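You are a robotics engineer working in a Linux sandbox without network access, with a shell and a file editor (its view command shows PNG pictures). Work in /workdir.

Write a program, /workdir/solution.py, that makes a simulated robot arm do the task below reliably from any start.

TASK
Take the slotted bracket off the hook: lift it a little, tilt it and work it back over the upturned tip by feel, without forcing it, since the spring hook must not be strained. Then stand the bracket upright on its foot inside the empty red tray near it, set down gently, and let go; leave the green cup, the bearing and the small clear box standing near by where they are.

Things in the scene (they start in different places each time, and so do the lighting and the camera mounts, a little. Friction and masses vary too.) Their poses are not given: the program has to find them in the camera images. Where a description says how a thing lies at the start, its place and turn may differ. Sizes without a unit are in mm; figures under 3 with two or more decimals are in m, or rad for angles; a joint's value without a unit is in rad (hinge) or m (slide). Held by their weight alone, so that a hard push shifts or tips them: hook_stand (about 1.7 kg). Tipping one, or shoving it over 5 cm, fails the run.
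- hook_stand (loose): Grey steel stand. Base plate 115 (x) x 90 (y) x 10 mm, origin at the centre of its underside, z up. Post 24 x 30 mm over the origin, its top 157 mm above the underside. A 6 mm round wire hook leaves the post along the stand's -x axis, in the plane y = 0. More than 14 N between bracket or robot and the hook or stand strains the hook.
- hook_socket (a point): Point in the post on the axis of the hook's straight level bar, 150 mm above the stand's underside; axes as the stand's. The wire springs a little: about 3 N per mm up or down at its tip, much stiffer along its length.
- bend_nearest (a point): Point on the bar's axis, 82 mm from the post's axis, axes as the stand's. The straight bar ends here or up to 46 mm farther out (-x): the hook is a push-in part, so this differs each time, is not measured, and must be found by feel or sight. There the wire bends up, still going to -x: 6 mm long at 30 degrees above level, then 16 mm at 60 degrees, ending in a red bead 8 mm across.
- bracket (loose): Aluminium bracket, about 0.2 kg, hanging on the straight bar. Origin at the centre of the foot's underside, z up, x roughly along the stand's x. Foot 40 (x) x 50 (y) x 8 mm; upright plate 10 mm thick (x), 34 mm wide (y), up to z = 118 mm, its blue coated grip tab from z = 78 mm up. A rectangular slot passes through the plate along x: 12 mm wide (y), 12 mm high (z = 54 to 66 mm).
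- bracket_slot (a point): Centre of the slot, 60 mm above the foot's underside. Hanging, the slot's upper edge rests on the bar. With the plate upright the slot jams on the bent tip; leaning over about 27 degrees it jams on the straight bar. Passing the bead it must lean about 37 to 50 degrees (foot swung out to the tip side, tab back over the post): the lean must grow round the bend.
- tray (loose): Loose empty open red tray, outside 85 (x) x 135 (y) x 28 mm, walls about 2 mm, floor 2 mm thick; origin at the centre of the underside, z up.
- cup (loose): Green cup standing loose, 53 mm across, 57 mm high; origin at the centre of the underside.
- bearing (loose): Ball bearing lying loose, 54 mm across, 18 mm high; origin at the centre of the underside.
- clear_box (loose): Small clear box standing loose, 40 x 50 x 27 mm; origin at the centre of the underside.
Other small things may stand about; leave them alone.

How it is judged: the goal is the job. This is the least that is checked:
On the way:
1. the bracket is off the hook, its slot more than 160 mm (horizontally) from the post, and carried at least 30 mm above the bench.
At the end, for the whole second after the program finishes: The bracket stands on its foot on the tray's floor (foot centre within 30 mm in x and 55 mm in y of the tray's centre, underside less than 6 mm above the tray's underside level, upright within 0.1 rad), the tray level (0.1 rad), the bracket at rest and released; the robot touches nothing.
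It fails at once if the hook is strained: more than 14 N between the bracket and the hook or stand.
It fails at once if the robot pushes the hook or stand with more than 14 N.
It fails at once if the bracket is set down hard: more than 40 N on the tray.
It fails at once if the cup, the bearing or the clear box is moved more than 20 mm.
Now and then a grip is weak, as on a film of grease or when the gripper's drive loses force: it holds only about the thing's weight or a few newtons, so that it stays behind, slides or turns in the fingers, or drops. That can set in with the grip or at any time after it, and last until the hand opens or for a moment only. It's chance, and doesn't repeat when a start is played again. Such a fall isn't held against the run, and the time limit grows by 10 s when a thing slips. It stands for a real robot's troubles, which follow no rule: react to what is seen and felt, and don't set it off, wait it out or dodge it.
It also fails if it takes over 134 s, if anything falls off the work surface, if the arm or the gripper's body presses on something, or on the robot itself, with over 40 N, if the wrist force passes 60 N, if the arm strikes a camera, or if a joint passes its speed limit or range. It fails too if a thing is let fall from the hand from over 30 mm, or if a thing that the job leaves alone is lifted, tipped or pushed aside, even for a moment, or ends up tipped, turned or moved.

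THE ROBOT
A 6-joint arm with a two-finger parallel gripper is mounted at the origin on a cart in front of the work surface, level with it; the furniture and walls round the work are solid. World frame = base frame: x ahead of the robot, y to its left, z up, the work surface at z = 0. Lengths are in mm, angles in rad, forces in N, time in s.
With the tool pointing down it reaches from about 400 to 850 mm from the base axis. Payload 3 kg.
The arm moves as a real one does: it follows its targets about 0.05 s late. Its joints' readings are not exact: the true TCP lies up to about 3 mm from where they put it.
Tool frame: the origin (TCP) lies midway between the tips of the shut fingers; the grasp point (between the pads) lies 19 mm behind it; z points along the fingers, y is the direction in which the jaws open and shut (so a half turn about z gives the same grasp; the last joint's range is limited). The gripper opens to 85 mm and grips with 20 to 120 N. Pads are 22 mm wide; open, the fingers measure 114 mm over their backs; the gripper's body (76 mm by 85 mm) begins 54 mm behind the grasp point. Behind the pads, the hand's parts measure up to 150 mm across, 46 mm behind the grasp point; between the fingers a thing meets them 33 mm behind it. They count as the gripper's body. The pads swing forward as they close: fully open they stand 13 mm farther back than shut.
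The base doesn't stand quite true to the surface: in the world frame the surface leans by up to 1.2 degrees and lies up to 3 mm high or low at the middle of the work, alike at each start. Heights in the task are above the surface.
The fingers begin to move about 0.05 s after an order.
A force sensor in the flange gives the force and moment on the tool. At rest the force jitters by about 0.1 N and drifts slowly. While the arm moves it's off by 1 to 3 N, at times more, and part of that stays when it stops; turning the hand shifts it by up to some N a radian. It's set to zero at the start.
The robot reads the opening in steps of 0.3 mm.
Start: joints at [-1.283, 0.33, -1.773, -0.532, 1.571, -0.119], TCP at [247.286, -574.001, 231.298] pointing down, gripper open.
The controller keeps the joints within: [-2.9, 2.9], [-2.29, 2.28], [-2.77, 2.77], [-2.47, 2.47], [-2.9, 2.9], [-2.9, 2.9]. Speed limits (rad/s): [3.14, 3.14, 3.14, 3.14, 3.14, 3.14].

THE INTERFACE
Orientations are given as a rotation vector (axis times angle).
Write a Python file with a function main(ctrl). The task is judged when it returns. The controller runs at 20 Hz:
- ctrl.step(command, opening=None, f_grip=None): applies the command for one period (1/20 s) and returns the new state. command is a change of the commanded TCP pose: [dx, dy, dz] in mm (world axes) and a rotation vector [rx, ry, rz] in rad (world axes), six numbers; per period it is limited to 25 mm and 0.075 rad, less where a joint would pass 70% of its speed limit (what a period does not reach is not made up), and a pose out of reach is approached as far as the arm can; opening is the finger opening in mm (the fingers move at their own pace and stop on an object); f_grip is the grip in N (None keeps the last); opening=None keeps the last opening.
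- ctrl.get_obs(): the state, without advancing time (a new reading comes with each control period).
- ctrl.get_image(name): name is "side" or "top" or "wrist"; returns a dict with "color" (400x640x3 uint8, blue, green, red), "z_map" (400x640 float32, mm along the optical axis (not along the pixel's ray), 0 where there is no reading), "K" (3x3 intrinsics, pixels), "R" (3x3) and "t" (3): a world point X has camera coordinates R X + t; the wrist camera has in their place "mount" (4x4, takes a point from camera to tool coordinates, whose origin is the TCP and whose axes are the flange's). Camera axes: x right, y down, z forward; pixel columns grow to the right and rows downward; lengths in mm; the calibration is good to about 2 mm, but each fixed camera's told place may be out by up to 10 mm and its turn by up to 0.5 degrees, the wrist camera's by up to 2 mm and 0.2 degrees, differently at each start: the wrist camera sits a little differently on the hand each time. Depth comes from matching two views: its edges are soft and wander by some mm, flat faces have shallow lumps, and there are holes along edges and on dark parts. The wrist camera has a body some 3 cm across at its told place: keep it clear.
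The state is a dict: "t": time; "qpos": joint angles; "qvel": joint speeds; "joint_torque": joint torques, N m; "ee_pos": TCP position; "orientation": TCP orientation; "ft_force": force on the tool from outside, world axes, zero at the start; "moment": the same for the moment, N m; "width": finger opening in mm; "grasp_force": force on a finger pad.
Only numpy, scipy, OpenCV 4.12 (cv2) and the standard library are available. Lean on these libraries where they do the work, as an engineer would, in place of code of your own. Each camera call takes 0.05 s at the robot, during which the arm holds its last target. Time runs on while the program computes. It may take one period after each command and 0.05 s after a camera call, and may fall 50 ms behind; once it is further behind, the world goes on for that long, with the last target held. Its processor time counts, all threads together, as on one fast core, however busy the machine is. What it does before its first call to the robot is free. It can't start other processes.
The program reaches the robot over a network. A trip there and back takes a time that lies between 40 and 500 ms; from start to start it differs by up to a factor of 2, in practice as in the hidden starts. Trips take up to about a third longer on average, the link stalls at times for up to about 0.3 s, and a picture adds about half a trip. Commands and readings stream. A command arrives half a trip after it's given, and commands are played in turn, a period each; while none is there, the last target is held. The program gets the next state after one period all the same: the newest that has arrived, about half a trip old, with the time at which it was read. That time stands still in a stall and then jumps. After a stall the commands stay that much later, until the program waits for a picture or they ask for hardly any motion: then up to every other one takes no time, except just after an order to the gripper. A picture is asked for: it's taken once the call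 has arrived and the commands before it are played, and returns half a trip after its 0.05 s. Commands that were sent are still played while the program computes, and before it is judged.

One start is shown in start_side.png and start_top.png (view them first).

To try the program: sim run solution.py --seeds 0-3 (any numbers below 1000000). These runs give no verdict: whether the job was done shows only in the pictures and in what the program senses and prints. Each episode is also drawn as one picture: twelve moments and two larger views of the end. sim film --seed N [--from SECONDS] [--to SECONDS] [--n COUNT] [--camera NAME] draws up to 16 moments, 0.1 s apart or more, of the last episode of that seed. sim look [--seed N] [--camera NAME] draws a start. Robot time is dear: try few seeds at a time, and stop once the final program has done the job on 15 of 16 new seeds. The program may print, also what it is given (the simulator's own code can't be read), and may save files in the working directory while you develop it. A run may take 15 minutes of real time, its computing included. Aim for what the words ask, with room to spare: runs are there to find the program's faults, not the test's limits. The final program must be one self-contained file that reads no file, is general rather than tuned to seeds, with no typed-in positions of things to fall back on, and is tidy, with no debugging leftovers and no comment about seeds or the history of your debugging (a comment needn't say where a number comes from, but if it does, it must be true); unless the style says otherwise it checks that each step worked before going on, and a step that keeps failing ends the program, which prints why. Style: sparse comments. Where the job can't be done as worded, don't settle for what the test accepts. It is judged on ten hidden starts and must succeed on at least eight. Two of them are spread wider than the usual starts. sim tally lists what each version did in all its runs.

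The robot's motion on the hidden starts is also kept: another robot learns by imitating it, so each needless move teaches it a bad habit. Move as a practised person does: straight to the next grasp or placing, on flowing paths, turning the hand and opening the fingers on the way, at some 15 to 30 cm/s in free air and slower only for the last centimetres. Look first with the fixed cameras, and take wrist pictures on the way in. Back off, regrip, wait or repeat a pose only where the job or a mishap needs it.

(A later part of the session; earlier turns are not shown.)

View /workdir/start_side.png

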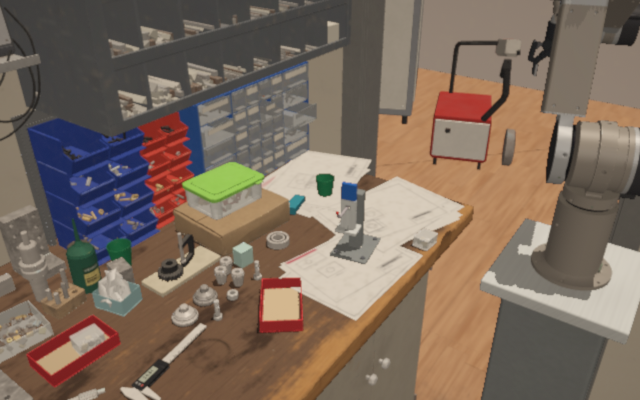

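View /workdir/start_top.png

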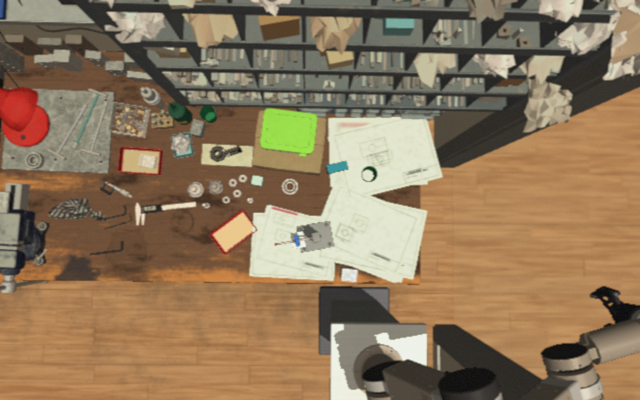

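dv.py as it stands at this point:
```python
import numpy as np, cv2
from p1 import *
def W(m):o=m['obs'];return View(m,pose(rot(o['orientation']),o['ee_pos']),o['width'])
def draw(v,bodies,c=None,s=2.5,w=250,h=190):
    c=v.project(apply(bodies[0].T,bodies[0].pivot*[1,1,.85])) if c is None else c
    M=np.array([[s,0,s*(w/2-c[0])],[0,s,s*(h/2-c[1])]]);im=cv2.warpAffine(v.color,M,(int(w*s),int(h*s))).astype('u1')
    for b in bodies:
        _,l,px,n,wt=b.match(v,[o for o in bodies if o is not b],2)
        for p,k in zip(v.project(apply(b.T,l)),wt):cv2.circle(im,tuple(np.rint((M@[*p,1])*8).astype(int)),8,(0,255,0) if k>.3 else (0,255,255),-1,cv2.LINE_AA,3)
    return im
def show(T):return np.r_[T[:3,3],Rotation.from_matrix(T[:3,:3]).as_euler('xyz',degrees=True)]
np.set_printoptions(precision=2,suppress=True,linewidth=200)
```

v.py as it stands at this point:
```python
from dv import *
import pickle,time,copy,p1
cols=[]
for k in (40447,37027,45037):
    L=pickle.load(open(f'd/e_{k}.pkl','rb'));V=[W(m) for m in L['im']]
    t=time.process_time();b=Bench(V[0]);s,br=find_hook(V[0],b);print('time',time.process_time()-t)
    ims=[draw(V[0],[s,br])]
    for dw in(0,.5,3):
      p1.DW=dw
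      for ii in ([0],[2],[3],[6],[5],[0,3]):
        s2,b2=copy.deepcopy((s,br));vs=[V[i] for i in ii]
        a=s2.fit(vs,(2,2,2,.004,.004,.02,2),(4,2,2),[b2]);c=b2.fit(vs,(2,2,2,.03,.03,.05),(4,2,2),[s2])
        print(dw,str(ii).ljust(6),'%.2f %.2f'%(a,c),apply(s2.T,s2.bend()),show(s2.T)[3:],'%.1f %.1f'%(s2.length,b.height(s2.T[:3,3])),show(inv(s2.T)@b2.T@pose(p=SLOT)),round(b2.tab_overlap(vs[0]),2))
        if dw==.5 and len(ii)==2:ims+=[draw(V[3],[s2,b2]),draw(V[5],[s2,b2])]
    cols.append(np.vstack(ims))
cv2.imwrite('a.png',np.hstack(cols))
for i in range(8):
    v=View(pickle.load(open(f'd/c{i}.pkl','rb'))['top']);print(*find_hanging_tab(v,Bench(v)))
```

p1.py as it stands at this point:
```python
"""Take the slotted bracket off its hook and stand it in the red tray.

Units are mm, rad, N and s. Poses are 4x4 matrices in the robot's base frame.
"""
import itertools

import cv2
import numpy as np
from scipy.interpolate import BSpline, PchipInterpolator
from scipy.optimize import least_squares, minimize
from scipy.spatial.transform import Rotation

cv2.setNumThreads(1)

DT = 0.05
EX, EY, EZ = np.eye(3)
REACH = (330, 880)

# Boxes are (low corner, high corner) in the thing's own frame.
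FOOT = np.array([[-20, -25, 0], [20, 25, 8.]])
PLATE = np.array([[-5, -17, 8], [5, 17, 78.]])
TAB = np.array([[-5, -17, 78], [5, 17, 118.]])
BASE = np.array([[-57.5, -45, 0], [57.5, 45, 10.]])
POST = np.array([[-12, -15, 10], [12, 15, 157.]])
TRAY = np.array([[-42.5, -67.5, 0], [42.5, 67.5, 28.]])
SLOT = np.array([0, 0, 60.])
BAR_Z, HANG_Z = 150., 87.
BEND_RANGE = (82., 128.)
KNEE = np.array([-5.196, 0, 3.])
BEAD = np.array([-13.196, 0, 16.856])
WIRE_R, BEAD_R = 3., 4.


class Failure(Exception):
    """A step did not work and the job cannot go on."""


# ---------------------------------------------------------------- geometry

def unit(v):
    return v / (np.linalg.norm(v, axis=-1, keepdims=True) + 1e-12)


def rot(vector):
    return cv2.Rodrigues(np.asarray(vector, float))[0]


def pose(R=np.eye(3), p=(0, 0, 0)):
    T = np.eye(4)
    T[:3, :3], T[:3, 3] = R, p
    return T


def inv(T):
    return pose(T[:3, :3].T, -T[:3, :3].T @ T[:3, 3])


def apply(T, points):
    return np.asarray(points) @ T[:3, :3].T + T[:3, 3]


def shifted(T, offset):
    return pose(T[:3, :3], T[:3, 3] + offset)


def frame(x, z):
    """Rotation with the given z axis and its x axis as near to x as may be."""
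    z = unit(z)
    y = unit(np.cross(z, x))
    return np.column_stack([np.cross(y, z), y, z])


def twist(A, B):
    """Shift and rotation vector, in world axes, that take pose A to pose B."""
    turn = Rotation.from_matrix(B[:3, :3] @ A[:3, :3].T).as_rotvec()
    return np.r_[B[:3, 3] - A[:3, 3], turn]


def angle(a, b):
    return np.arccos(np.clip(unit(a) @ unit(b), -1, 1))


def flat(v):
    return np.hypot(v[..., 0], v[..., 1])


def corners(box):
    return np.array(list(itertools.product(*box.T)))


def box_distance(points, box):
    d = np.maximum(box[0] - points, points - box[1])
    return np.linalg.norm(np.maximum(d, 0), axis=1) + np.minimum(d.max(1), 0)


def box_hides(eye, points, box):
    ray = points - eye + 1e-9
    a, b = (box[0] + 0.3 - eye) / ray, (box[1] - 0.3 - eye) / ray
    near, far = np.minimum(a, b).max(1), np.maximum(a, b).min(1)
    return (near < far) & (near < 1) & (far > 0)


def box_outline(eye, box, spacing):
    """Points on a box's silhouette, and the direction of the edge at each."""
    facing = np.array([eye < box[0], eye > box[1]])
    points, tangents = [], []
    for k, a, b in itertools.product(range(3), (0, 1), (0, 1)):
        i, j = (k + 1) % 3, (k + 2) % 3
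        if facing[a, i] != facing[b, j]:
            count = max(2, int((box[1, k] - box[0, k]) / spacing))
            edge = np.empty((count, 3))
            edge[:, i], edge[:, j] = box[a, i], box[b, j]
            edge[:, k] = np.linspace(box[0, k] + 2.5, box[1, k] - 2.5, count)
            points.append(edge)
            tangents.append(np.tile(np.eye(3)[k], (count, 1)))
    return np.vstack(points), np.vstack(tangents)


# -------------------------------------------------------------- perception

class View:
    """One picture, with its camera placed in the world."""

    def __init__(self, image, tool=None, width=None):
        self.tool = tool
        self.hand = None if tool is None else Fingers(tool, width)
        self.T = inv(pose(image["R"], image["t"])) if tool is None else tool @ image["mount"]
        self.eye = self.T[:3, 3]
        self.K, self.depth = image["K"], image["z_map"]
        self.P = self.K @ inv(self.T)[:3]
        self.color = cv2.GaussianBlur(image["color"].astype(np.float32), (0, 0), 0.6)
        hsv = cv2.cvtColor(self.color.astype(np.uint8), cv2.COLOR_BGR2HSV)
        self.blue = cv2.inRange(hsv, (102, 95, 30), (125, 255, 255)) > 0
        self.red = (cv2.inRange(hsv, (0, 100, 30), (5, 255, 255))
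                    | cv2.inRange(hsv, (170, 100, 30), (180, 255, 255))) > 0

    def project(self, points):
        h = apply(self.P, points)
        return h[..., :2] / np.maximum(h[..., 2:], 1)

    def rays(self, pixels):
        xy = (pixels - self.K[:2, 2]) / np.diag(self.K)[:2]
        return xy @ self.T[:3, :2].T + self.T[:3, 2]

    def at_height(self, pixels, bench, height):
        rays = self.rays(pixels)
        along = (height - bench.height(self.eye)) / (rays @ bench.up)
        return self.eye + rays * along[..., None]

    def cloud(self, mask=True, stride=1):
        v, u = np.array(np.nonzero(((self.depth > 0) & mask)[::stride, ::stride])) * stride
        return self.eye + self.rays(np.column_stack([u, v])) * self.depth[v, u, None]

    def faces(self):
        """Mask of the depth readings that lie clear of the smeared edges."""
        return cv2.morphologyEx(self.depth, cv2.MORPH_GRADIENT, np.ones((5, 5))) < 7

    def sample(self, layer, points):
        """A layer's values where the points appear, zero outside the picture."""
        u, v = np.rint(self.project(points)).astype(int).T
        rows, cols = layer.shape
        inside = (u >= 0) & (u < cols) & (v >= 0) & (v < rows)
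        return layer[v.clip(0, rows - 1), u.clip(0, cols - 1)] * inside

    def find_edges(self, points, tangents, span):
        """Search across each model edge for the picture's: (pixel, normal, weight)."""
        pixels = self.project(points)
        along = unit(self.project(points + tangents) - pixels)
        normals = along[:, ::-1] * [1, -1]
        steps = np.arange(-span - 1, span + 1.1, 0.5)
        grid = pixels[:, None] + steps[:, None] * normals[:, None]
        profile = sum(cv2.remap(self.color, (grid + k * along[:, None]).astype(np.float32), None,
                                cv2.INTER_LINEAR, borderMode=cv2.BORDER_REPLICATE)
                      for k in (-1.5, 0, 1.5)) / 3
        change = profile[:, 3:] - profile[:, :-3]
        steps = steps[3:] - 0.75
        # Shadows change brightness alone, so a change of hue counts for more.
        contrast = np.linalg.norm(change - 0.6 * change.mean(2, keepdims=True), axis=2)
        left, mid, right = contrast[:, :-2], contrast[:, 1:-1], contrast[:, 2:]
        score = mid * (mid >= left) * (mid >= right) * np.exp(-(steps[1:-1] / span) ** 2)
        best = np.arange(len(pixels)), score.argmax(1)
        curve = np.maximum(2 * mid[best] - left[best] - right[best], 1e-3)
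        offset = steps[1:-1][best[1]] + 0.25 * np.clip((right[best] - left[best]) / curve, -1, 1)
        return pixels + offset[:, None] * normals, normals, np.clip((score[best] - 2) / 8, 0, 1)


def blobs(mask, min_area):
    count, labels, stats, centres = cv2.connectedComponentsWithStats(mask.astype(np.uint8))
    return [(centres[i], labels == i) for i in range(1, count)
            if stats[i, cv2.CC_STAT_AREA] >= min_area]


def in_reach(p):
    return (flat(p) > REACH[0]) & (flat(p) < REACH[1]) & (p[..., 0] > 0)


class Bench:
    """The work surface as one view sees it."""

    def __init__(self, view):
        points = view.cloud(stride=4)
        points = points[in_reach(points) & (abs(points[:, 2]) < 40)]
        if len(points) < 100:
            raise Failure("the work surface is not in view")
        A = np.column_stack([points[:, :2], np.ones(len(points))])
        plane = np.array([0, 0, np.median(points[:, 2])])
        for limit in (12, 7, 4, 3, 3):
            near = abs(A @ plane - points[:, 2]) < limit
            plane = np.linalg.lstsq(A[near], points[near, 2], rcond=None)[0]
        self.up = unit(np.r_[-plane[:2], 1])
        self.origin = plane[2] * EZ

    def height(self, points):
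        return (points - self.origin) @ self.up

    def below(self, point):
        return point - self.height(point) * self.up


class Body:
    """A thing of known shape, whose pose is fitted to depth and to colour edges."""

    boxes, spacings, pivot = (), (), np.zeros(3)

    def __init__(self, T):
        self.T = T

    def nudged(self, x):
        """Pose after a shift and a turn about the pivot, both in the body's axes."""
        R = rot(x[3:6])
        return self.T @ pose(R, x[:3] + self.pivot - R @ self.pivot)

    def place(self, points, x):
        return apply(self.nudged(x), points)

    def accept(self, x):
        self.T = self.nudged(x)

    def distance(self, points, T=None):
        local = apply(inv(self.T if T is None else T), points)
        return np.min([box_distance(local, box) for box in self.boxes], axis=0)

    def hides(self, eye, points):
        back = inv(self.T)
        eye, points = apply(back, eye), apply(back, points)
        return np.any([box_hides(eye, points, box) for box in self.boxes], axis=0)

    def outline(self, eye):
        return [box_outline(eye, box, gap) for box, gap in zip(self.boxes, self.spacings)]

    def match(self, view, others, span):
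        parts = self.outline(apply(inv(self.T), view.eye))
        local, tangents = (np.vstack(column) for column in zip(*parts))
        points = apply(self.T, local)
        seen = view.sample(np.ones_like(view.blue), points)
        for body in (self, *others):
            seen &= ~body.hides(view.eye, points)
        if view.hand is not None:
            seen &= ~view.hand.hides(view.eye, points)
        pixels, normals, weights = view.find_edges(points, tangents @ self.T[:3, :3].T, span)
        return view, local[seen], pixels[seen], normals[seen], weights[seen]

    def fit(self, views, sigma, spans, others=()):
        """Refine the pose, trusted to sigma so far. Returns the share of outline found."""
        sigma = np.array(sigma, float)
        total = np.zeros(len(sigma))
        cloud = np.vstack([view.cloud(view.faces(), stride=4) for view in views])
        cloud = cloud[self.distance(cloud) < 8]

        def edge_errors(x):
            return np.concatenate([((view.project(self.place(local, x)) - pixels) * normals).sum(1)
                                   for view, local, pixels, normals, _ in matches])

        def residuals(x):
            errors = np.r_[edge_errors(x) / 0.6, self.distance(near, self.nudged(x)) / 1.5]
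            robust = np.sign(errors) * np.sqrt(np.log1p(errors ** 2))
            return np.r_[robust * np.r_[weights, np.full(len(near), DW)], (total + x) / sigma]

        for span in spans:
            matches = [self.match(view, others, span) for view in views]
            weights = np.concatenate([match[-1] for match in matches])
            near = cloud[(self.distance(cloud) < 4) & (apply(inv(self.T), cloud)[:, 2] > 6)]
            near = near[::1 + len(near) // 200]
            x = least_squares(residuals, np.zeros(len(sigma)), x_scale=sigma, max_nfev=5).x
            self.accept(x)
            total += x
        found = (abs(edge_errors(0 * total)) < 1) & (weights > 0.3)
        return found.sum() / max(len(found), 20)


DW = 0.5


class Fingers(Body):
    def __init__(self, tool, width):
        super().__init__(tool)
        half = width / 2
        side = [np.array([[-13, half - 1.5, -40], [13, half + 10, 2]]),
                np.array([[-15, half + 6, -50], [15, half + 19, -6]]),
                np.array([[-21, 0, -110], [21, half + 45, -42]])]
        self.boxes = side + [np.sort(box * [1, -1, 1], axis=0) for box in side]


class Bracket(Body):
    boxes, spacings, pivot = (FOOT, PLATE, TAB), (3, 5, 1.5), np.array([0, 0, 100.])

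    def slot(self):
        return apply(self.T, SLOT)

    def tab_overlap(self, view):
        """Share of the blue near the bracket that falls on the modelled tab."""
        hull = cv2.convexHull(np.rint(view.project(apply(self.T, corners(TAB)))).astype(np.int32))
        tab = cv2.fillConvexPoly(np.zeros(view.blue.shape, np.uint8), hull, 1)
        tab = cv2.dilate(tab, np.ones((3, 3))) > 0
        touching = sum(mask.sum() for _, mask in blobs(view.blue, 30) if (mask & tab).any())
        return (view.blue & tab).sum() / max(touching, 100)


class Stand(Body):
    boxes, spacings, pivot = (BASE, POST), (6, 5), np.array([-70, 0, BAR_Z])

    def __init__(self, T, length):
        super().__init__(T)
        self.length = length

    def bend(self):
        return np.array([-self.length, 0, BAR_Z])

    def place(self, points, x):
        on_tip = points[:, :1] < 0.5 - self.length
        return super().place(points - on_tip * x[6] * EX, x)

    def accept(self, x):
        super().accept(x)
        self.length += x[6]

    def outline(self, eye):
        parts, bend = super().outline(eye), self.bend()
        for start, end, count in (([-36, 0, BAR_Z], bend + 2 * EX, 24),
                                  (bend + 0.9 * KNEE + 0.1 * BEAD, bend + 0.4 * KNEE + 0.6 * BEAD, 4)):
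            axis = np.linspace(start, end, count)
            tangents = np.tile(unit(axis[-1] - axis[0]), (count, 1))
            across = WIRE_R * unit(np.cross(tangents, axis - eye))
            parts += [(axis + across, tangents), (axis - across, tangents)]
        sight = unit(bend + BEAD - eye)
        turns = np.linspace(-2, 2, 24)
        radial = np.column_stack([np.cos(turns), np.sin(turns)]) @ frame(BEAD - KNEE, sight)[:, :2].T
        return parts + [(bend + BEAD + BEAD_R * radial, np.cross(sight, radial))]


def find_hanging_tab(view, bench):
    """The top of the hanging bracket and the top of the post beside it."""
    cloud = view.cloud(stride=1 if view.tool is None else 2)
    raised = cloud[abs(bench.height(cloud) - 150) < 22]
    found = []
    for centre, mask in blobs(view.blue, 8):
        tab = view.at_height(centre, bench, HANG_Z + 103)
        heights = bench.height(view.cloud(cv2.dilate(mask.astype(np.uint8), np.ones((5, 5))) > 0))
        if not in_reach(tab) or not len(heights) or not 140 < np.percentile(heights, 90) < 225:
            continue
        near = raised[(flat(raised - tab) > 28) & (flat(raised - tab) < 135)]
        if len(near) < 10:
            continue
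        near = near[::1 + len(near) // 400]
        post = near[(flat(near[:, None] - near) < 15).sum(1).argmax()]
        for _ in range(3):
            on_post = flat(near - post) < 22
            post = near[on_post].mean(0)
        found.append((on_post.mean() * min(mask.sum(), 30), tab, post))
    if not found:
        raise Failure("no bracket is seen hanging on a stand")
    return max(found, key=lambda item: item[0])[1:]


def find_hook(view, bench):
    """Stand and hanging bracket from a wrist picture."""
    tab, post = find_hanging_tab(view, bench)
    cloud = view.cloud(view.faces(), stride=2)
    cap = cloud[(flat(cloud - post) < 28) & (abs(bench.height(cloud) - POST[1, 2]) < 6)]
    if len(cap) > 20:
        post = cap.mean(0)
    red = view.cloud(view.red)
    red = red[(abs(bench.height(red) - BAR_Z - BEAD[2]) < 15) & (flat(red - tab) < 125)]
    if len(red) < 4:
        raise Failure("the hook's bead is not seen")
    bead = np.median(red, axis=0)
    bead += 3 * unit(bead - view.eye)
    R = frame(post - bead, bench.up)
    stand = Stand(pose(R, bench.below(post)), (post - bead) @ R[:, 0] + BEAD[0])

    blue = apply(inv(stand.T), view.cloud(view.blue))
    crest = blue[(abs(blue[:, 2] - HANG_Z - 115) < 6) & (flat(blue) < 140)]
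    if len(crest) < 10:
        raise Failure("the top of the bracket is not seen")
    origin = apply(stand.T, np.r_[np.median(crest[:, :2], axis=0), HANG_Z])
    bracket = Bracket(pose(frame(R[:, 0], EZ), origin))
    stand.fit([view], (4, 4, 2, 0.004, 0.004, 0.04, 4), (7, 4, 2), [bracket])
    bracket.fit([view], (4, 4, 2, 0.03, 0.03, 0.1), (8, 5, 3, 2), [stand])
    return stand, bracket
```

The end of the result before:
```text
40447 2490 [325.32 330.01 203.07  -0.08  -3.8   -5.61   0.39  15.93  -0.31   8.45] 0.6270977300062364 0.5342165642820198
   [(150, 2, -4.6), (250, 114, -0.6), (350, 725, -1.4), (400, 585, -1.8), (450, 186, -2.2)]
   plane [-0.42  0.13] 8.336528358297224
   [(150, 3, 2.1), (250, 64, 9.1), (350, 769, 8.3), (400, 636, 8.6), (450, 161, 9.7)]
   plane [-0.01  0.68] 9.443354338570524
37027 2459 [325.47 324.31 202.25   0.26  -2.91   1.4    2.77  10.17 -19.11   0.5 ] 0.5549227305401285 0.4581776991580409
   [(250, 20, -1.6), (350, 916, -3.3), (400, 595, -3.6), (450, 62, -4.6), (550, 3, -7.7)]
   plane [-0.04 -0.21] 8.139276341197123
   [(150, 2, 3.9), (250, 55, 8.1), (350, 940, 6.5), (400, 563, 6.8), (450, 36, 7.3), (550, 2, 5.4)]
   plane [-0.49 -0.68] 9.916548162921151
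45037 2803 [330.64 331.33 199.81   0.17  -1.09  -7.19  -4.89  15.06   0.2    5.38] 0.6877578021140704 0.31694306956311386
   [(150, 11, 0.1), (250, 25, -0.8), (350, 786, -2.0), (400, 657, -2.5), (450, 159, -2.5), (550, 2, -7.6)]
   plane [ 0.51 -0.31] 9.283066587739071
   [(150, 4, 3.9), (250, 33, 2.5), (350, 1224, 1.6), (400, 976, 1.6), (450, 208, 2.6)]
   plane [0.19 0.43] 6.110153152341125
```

```bash
cd /workdir; cat > cal.py <<'E'
from dv import *
import pickle
sift=cv2.SIFT_create(contrastThreshold=.015)
for k in (40447,37027,45037):
    L=pickle.load(open(f'd/e_{k}.pkl','rb'));ms=L['im'];V=[W(m) for m in ms]
    F=[sift.detectAndCompute(m['color'],((m['z_map']>185)&(m['z_map']<700)&v.faces()).astype('u1')) for m,v in zip(ms,V)];M=[]
    for i,j in itertools.permutations(range(len(V)),2):
        for a,b in cv2.BFMatcher().knnMatch(F[i][1],F[j][1],k=2):
            if a.distance<.65*b.distance:M.append([i,j,*F[i][0][a.queryIdx].pt,*F[j][0][a.trainIdx].pt])
    M=np.array(M);M[:,2:]-=.25;I,J=M[:,:2].astype(int).T
    zm=np.array([V[i].depth[int(round(v)),int(round(u))] for i,u,v in zip(I,*M[:,2:4].T)])
    def res(x):
        d=x[8:].reshape(-1,6);T=np.array([pose(rot(e[3:]/1e3)@v.tool[:3,:3],v.tool[:3,3]+e[:3])@m['mount'] for v,e,m in zip(V,d,ms)])
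        def r(p):n=(p-x[1:3])/x[0];return n*(1+x[3]/100*(n**2).sum(1,keepdims=True))
        n=r(M[:,2:4]);z=zm*(1+(x[4]+n@x[5:7]+x[7]*(zm-400)/400)/100)
        P=np.einsum('nij,nj->ni',T[I,:3,:3],np.c_[n,np.ones(len(n))]*z[:,None])+T[I,:3,3]
        c=np.einsum('nji,nj->ni',T[J,:3,:3],P-T[J,:3,3]);return ((c[:,:2]/c[:,2:]-r(M[:,4:]))*x[0]).ravel()
    x=np.r_[333.3,318.43,199.18,np.zeros(5+6*len(V))]
    for fs in(2,.4):x=least_squares(lambda x:np.r_[res(x),(x[8:].reshape(-1,6)/[2,2,2,8,8,8]).ravel()],x,loss='soft_l1',f_scale=fs,max_nfev=30).x
    print(k,len(M),x[:8],np.median(abs(res(x))))
    for e,m in zip(x[8:].reshape(-1,6),ms):print('   ',e,m['obs']['joint_torque'].round(0))
E
python3 cal.py
```

```text
40447 5033 [ 357.83 1540.71   91.84   -2.19 -139.47  -44.34   -0.74   -4.67] 0.8801308307532447
    [ -7.23 -35.41   3.62  66.18 -50.86  -0.97] [14.  6. 40.  2. -1.  1.]
    [ -6.86 -35.13   3.51  66.37 -50.89  -0.68] [12.  6. 40.  2. -2.  1.]
    [  13.6    -3.15  -20.5    76.76 -108.96   -8.  ] [-14. -36.   9.   2.  -1.  -1.]
    [ 16.7   38.64  13.69  82.45 -71.94   2.28] [ 15.   3.  38. -13.   0.   1.]
    [-12.91  27.37  10.69  91.84 -61.18  10.27] [-15.  -3.  38.   2.   2.  -1.]
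    [  92.07  136.97  -38.88 -580.94  501.02   14.68] [-14.   8.   1. -11.   2.  -1.]
    [-16.38 -12.99  -4.32  79.61 -68.5    2.03] [15.  4. 40.  2. -2.  1.]
37027 5340 [ 671.75  396.55 1439.73   -8.31 -164.72  -12.31  -74.95  -39.54] 0.8465930506509501
    [ 31.98 -21.05  -7.14  41.88  24.5  -24.34] [14.  2. 40.  2. -0.  1.]
    [ 32.51 -21.    -7.53  43.49  23.03 -23.36] [13.  2. 40.  2. -1.  1.]
    [  5.97  68.78  -3.86  13.22  18.61 -79.26] [-13. -50.   8.  -3.  -1.  -1.]
    [-14.65  10.87  24.11  27.16  38.43 -54.09] [ 15.  -7.  39. -13.  -2.   1.]
    [-63.59  -1.51  28.17  29.02  51.69 -61.07] [-16. -11.  38.   2.  -1.  -1.]
    [  19.42  -54.93  -42.83 -234.23 -205.58  313.16] [-15.  -3.  39.   2.   2.  -1.]
    [-25.01   7.05   4.73  27.96  35.88 -52.66] [15. -2. 40.  2. -2.  1.]
45037 5930 [ 488.18  337.65 1103.42   -8.3  -110.49  -10.56  -42.66  -57.9 ] 1.0916142578998027
    [ 14.37 -30.26   0.87  22.15  15.4  -34.45] [14. -2. 40.  2. -1.  1.]
    [ 14.43 -30.19   0.82  21.94  15.17 -34.24] [12. -2. 40.  2. -2.  1.]
    [  40.79   60.27    1.24  -18.26   22.81 -102.28] [-14. -47.   8. -13.  -0.  -1.]
    [ -1.71  21.12  28.    18.23  45.11 -79.52] [ 15.  -5.  39. -13.   1.   1.]
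    [-46.73  35.75  32.82  30.86  59.48 -84.48] [-15. -11.  38.   2.   1.  -1.]
    [ -14.66 -122.21  -76.74 -127.73 -185.01  429.43] [-14.  -0.   2. -12.   2.  -1.]
    [-15.01  24.34  11.43  16.52  37.53 -72.52] [15. -4. 40.  2. -1.  1.]
```

```bash
cd /workdir; sed -i 's/^    for fs in(2,.4)/    g=np.linalg.norm(res(x).reshape(-1,2),axis=1)<8;M,I,J,zm=M[g],I[g],J[g],zm[g];print(np.median(abs(res(x))))\n    for fs in(2,.4)/' cal.py; python3 cal.py
```

```text
0.40113962413480375
40447 4528 [334.49 317.98 198.01  -0.15   0.31  -0.01  -0.03  -0.87] 0.20946847887088288
    [-0.03 -0.12  0.02 -0.41 -0.62  0.24] [14.  6. 40.  2. -1.  1.]
    [ 0.14  0.18  0.01 -0.51 -0.3   0.43] [12.  6. 40.  2. -2.  1.]
    [ 0.41  0.32 -0.17  0.53 -0.94 -0.08] [-14. -36.   9.   2.  -1.  -1.]
    [-1.15 -0.72 -0.61  0.69  1.68 -0.9 ] [ 15.   3.  38. -13.   0.   1.]
    [0.35 0.31 0.06 0.52 0.15 0.03] [-15.  -3.  38.   2.   2.  -1.]
    [-0.27 -0.13  1.69 -1.12  0.7   0.18] [-14.   8.   1. -11.   2.  -1.]
    [ 0.13  0.02 -0.15  0.43 -0.55  0.14] [15.  4. 40.  2. -2.  1.]
0.6433826277159747
37027 4837 [329.2  324.52 196.38  -0.04  -0.05  -0.04   0.36  -0.37] 0.20051934925118875
    [-0.02 -0.36  0.76  0.81 -3.95  0.06] [14.  2. 40.  2. -0.  1.]
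    [-0.39 -0.01  0.07 -0.55 -1.04  0.2 ] [13.  2. 40.  2. -1.  1.]
    [ 0.04 -0.39  0.09  0.32 -0.12  0.11] [-13. -50.   8.  -3.  -1.  -1.]
    [-0.24 -0.34  0.2  -0.5   0.42  0.05] [ 15.  -7.  39. -13.  -2.   1.]
    [-0.    0.88 -0.06  0.43 -0.24  1.21] [-16. -11.  38.   2.  -1.  -1.]
    [ 0.23  5.97 -4.06 -0.98  8.95 -5.11] [-15.  -3.  39.   2.   2.  -1.]
    [ 0.37 -0.44 -0.05  0.05 -0.33  0.02] [15. -2. 40.  2. -2.  1.]
0.42710128859335195
45037 5401 [331.25 319.43 197.8   -0.17   0.49   0.12   0.33  -0.37] 0.18864138387290338
    [-0.34  0.01  0.11  0.27 -1.04  0.39] [14. -2. 40.  2. -1.  1.]
    [-0.2   0.57 -0.07 -0.18 -0.61  0.42] [12. -2. 40.  2. -2.  1.]
    [-0.02  0.29  0.02  0.55  0.94  0.37] [-14. -47.   8. -13.  -0.  -1.]
    [-0.29 -1.47 -0.32  0.44  1.26 -0.77] [ 15.  -5.  39. -13.   1.   1.]
    [ 0.37 -0.46 -0.19 -0.55 -0.13  0.24] [-15. -11.  38.   2.   1.  -1.]
    [ 0.12  0.62  0.88 -0.45 -1.09 -0.66] [-14.  -0.   2. -12.   2.  -1.]
    [ 0.37 -0.14 -0.17  0.6   0.62  0.31] [15. -4. 40.  2. -1.  1.]
```

```bash
cd /workdir; cat > v.py <<'E'
from dv import *
import pickle,time,copy,p1
p1.DW=4
rows=[]
for k,i in ((37027,2),(45037,0),(37027,5),(45037,3)):
    L=pickle.load(open(f'd/e_{k}.pkl','rb'));V=[W(m) for m in L['im']]
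    b=Bench(V[0]);s,br=find_hook(V[0],b);v=V[i];col=L['im'][i]['color']
    s.fit([v],(2,2,2,.004,.004,.02,2),(4,4,4),[br]);br.fit([v],(2,2,2,.03,.03,.05),(4,4,4),[s])
    r=[]
    for body,c,sc in((br,[0,0,100],5),(br,[0,0,8],5),(s,[0,0,10],3.5),(s,s.bend()+BEAD/2,8)):
        c=v.project(apply(body.T,c));M=np.array([[sc,0,240-sc*c[0]],[0,sc,240-sc*c[1]]]);im=cv2.warpAffine(col,M,(480,480),flags=cv2.INTER_CUBIC)
        for bb in(s,br):
            for p in v.project(apply(bb.T,bb.match(v,[o for o in(s,br) if o is not bb],2)[1])):cv2.circle(im,tuple(np.rint((M@[*p,1])*8).astype(int)),8,(0,255,0),-1,cv2.LINE_AA,3)
        r.append(im)
    rows.append(np.hstack(r))
cv2.imwrite('a.png',np.vstack(rows))
E
python3 v.py
```

View /workdir/a.png

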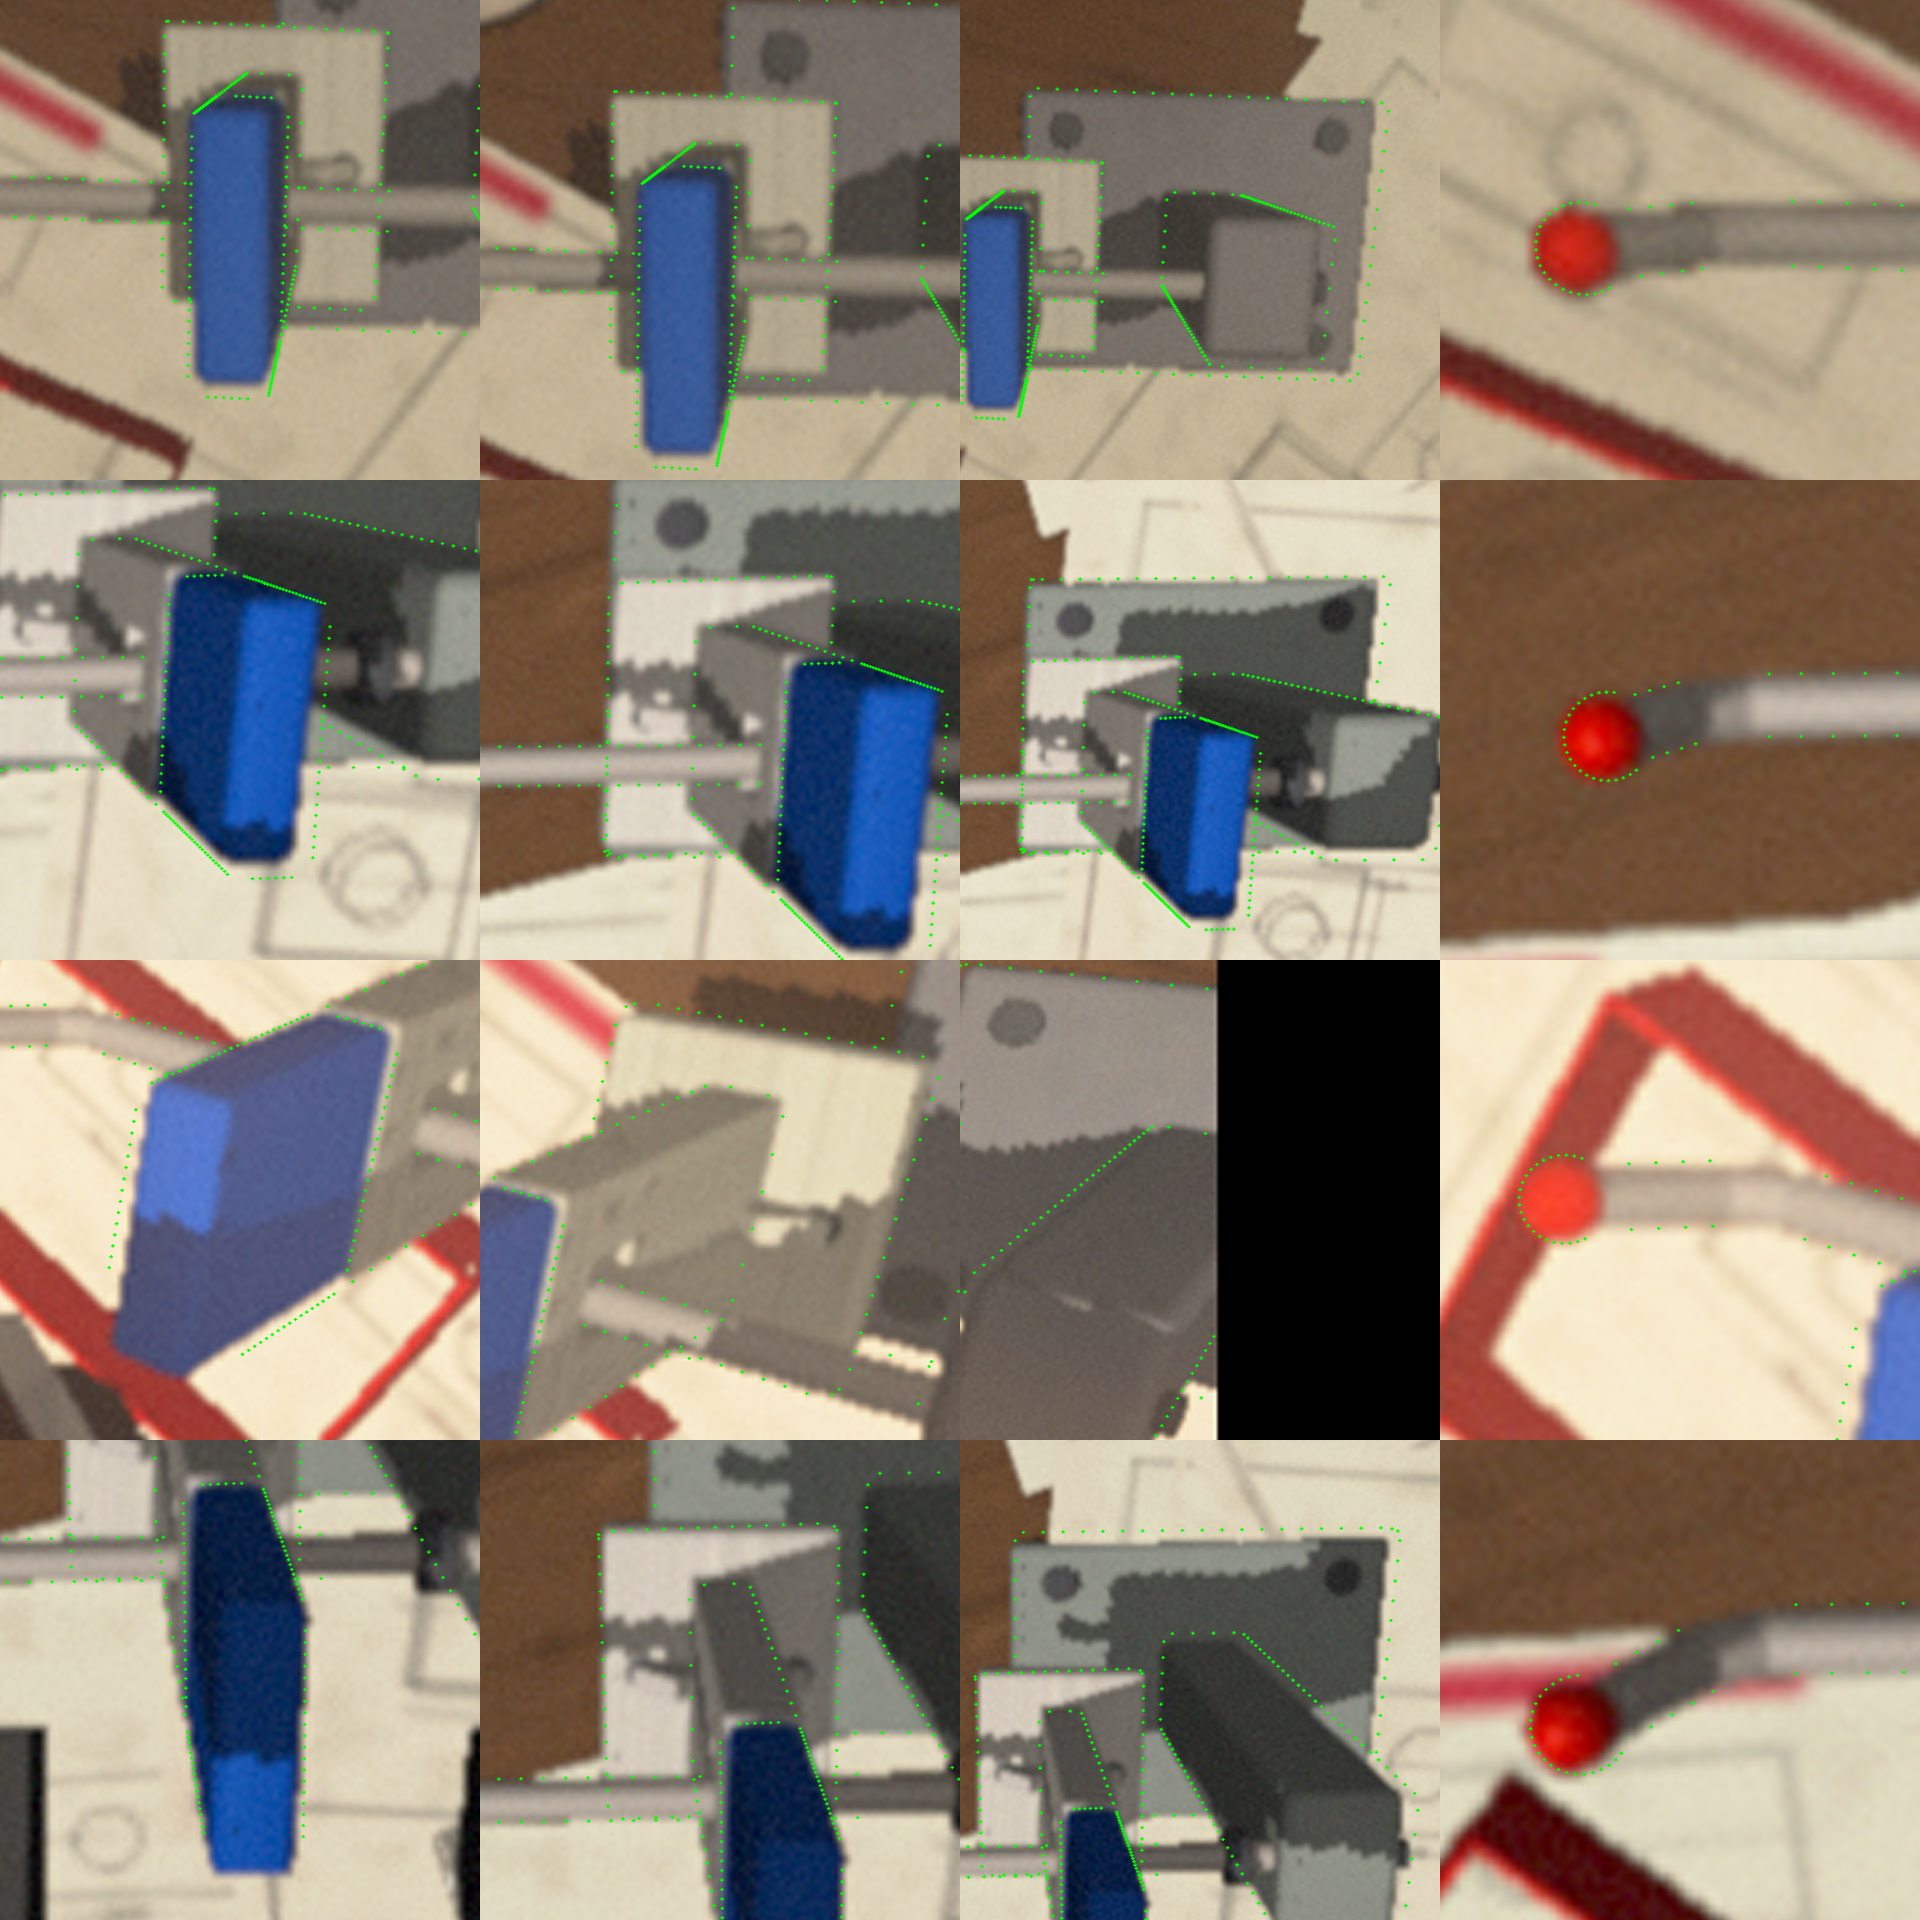

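```bash
cd /workdir; python3 - <<'E'
s=open('p1.py').read()
a=s.index('def box_outline');b=s.index('# -------------------------------------------------------------- perception')
s=s[:a]+'''def box_outline(eye, box, look):
    """Points on a rounded box's silhouette, and the direction of the edge at each."""
    spacing, radius, x, y, low, high = look
    core = box + [[x, y, low], [-x, -y, -high]] + [[radius], [-radius]]
    facing = np.array([eye < box[0], eye > box[1]])
    points, tangents = [], []
    for k, a, b in itertools.product(range(3), (0, 1), (0, 1)):
        i, j = (k + 1) % 3, (k + 2) % 3
        if facing[a, i] != facing[b, j]:
            count = max(2, int((box[1, k] - box[0, k]) / spacing))
            edge = np.empty((count, 3))
            edge[:, i], edge[:, j] = core[a, i], core[b, j]
            edge[:, k] = np.linspace(box[0, k] + 3, box[1, k] - 3, count)
            points.append(edge)
            tangents.append(np.tile(np.eye(3)[k], (count, 1)))
    points, tangents = np.vstack(points), np.vstack(tangents)
    out = unit(np.cross(tangents, points - eye))
    out *= np.sign((out * (points - box.mean(0))).sum(1, keepdims=True))
    return points + radius * out, tangents


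'''+s[b:]
s=s.replace("boxes, spacings, pivot = (), (), np.zeros(3)","# Per box: sample spacing, edge radius, and insets of the visible x, y, low and high faces.\n    boxes, looks, pivot = (), (), np.zeros(3)")
s=s.replace("box_outline(eye, box, gap) for box, gap in zip(self.boxes, self.spacings)","box_outline(eye, box, look) for box, look in zip(self.boxes, self.looks)")
s=s.replace("boxes, spacings, pivot = (FOOT, PLATE, TAB), (3, 5, 1.5), np.array([0, 0, 100.])","boxes, pivot = (FOOT, PLATE, TAB), np.array([0, 0, 100.])\n    looks = ((3, 0.5, 0, 0, 0, 0), (5, 0, 0, 0, 0, 0), (1.5, 1.5, 0.4, 0.6, 0, 0))")
s=s.replace("boxes, spacings, pivot = (BASE, POST), (6, 5), np.array([-70, 0, BAR_Z])","boxes, pivot = (BASE, POST), np.array([-70, 0, BAR_Z])\n    looks = ((6, 1.5, 1.5, 1.5, 3, 0), (5, 2, 0.5, 0.5, 0, 0))")
open('p1.py','w').write(s)
E
cat > cal.py <<'E'
from dv import *
import pickle,copy,p1
p1.DW=1.5
D=[]
for k in (40447,37027,45037):
    L=pickle.load(open(f'd/e_{k}.pkl','rb'));V=[W(m) for m in L['im']];s,br=find_hook(V[0],Bench(V[0]))
    D+=[(v,*copy.deepcopy((s,br))) for v in V[1:]]
for it in range(8):
    sc=[(s.fit([v],(2,2,2,.01,.01,.02,2),(4,3),[br]),br.fit([v],(2,2,2,.03,.03,.05),(4,3),[s])) for v,s,br in D];print(np.mean(sc,0))
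    for cls,ix in((Stand,1),(Bracket,2)):
        M=[]
        for d in D:
            v,b=d[0],d[ix];eye=apply(inv(b.T),v.eye);al=np.vstack([p[0] for p in b.outline(eye)]);_,l,px,n,w=b.match(v,[d[3-ix]],3)
            M.append((v,b,eye,np.linalg.norm(l[:,None]-al,axis=2).argmin(1),px,n,w))
        L0=np.array(cls.looks,float)
        def r(x):
            cls.looks=np.c_[L0[:,0],x.reshape(-1,5)]
            return np.concatenate([((v.project(apply(b.T,np.vstack([p[0] for p in b.outline(eye)])[i]))-px)*n).sum(1)*w for v,b,eye,i,px,n,w in M]+[.3*x])
        x0=L0[:,1:].ravel();r0=r(x0);J=np.array([r(x0+e*.1)-r0 for e in np.eye(len(x0))]).T*10
        r(x0+least_squares(lambda d:r0+J@d,0*x0,jac=lambda d:J.copy(),loss='soft_l1',f_scale=.5).x)
        if it in(3,7):print(cls.looks)
for v,s2,b2 in D:print(apply(s2.T,s2.bend()),show(s2.T)[3:],'%.1f'%s2.length,show(inv(s2.T@pose(p=s2.bend()))@b2.T@pose(p=SLOT)))
E
OMP_NUM_THREADS=1 python3 cal.py
```

```text
[0.71 0.73]
[0.57 0.64]
[0.73 0.85]
[0.83 0.87]
[[ 6.    8.48 -0.98  0.07  0.02  4.84]
 [ 5.    2.01 -0.51  0.27 -1.09  0.  ]]
[[ 3.    1.14 -0.01  0.09 -0.44  1.71]
 [ 5.   -1.94  0.15  0.81  0.    0.  ]
 [ 1.5   1.76 -0.02 -0.07 -0.67  0.  ]]
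[0.81 0.85]
[0.81 0.87]
[0.83 0.86]
[0.75 0.87]
[[ 6.    5.84 -0.68  0.85 -0.16  4.49]
 [ 5.    0.65 -0.29  0.83 -0.74  2.57]]
[[ 3.    0.89 -0.11  0.32 -0.22  1.6 ]
 [ 5.   -1.5   0.21  0.7   0.    0.  ]
 [ 1.5   2.76 -0.07 -0.07 -0.84  0.  ]]
[548.48  54.88 151.66] [  -0.28    0.05 -123.98] 119.4 [71.67 -0.29 -2.79  0.05  0.6   0.26]
[548.17  54.85 151.4 ] [  -0.36   -0.17 -123.88] 119.1 [71.45 -0.43 -2.88  0.1   0.28 -0.12]
[549.86  55.82 152.61] [  -0.42    0.25 -124.11] 120.1 [71.89 -0.33 -3.    0.29 -0.44  1.25]
[547.71  53.32 152.09] [  -0.05    0.21 -124.3 ] 118.3 [72.87  0.56  4.03  0.68  1.38 -0.37]
[548.83  55.22 150.7 ] [  -0.27    0.07 -124.39] 117.9 [71.67  0.09 -2.77  0.22 -0.13  0.22]
[548.5   54.88 152.16] [  -0.51    0.26 -124.21] 120.1 [71.84 -0.27 -2.88  0.21 -0.26  1.28]
[514.03 272.69 154.95] [ -0.09   0.28 -76.25] 95.8 [41.79 -0.34 -3.53 -0.17 -0.66 -0.59]
[514.4  271.54 156.13] [  0.19   0.87 -76.75] 96.4 [39.65 -1.94 -4.51  1.36 -1.69  2.08]
[514.66 273.29 154.81] [ -0.06   0.28 -76.44] 96.5 [41.94 -0.88 -3.77 -0.69 -0.27  0.94]
[515.5  271.25 155.13] [ -0.36   0.39 -76.59] 96.0 [41.27 -1.07 -3.67 -0.11 -0.23  1.15]
[514.35 271.78 155.04] [  0.16  -0.05 -76.72] 94.6 [41.17 -0.27 -3.13 -0.73  0.29  1.24]
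[514.15 272.92 155.49] [  0.11   0.7  -76.73] 97.4 [42.13 -0.56 -3.72 -0.92 -0.7   1.36]
[565.69 235.17 153.24] [  -0.41   -0.25 -106.61] 108.8 [59.84 -0.76 -3.24  0.05 -0.09 -1.18]
[565.78 233.85 154.94] [  -0.32    0.69 -107.12] 110.8 [58.41 -0.46 -4.22 -0.07 -0.9  -2.72]
[566.96 236.02 154.02] [   0.4     0.36 -107.42] 109.7 [59.17 -1.14 -3.76 -1.46 -0.47 -0.48]
[565.67 234.94 154.  ] [  -0.36    0.3  -106.43] 109.4 [58.39 -0.2  -3.88 -0.1  -0.62 -2.14]
[565.88 235.12 152.65] [  -0.34   -0.07 -107.06] 107.5 [58.63 -0.44 -3.18 -1.02  0.   -1.61]
[566.11 234.8  154.02] [  -0.12    0.27 -107.23] 110.0 [59.39 -0.89 -3.41 -0.97 -0.37 -0.96]
```

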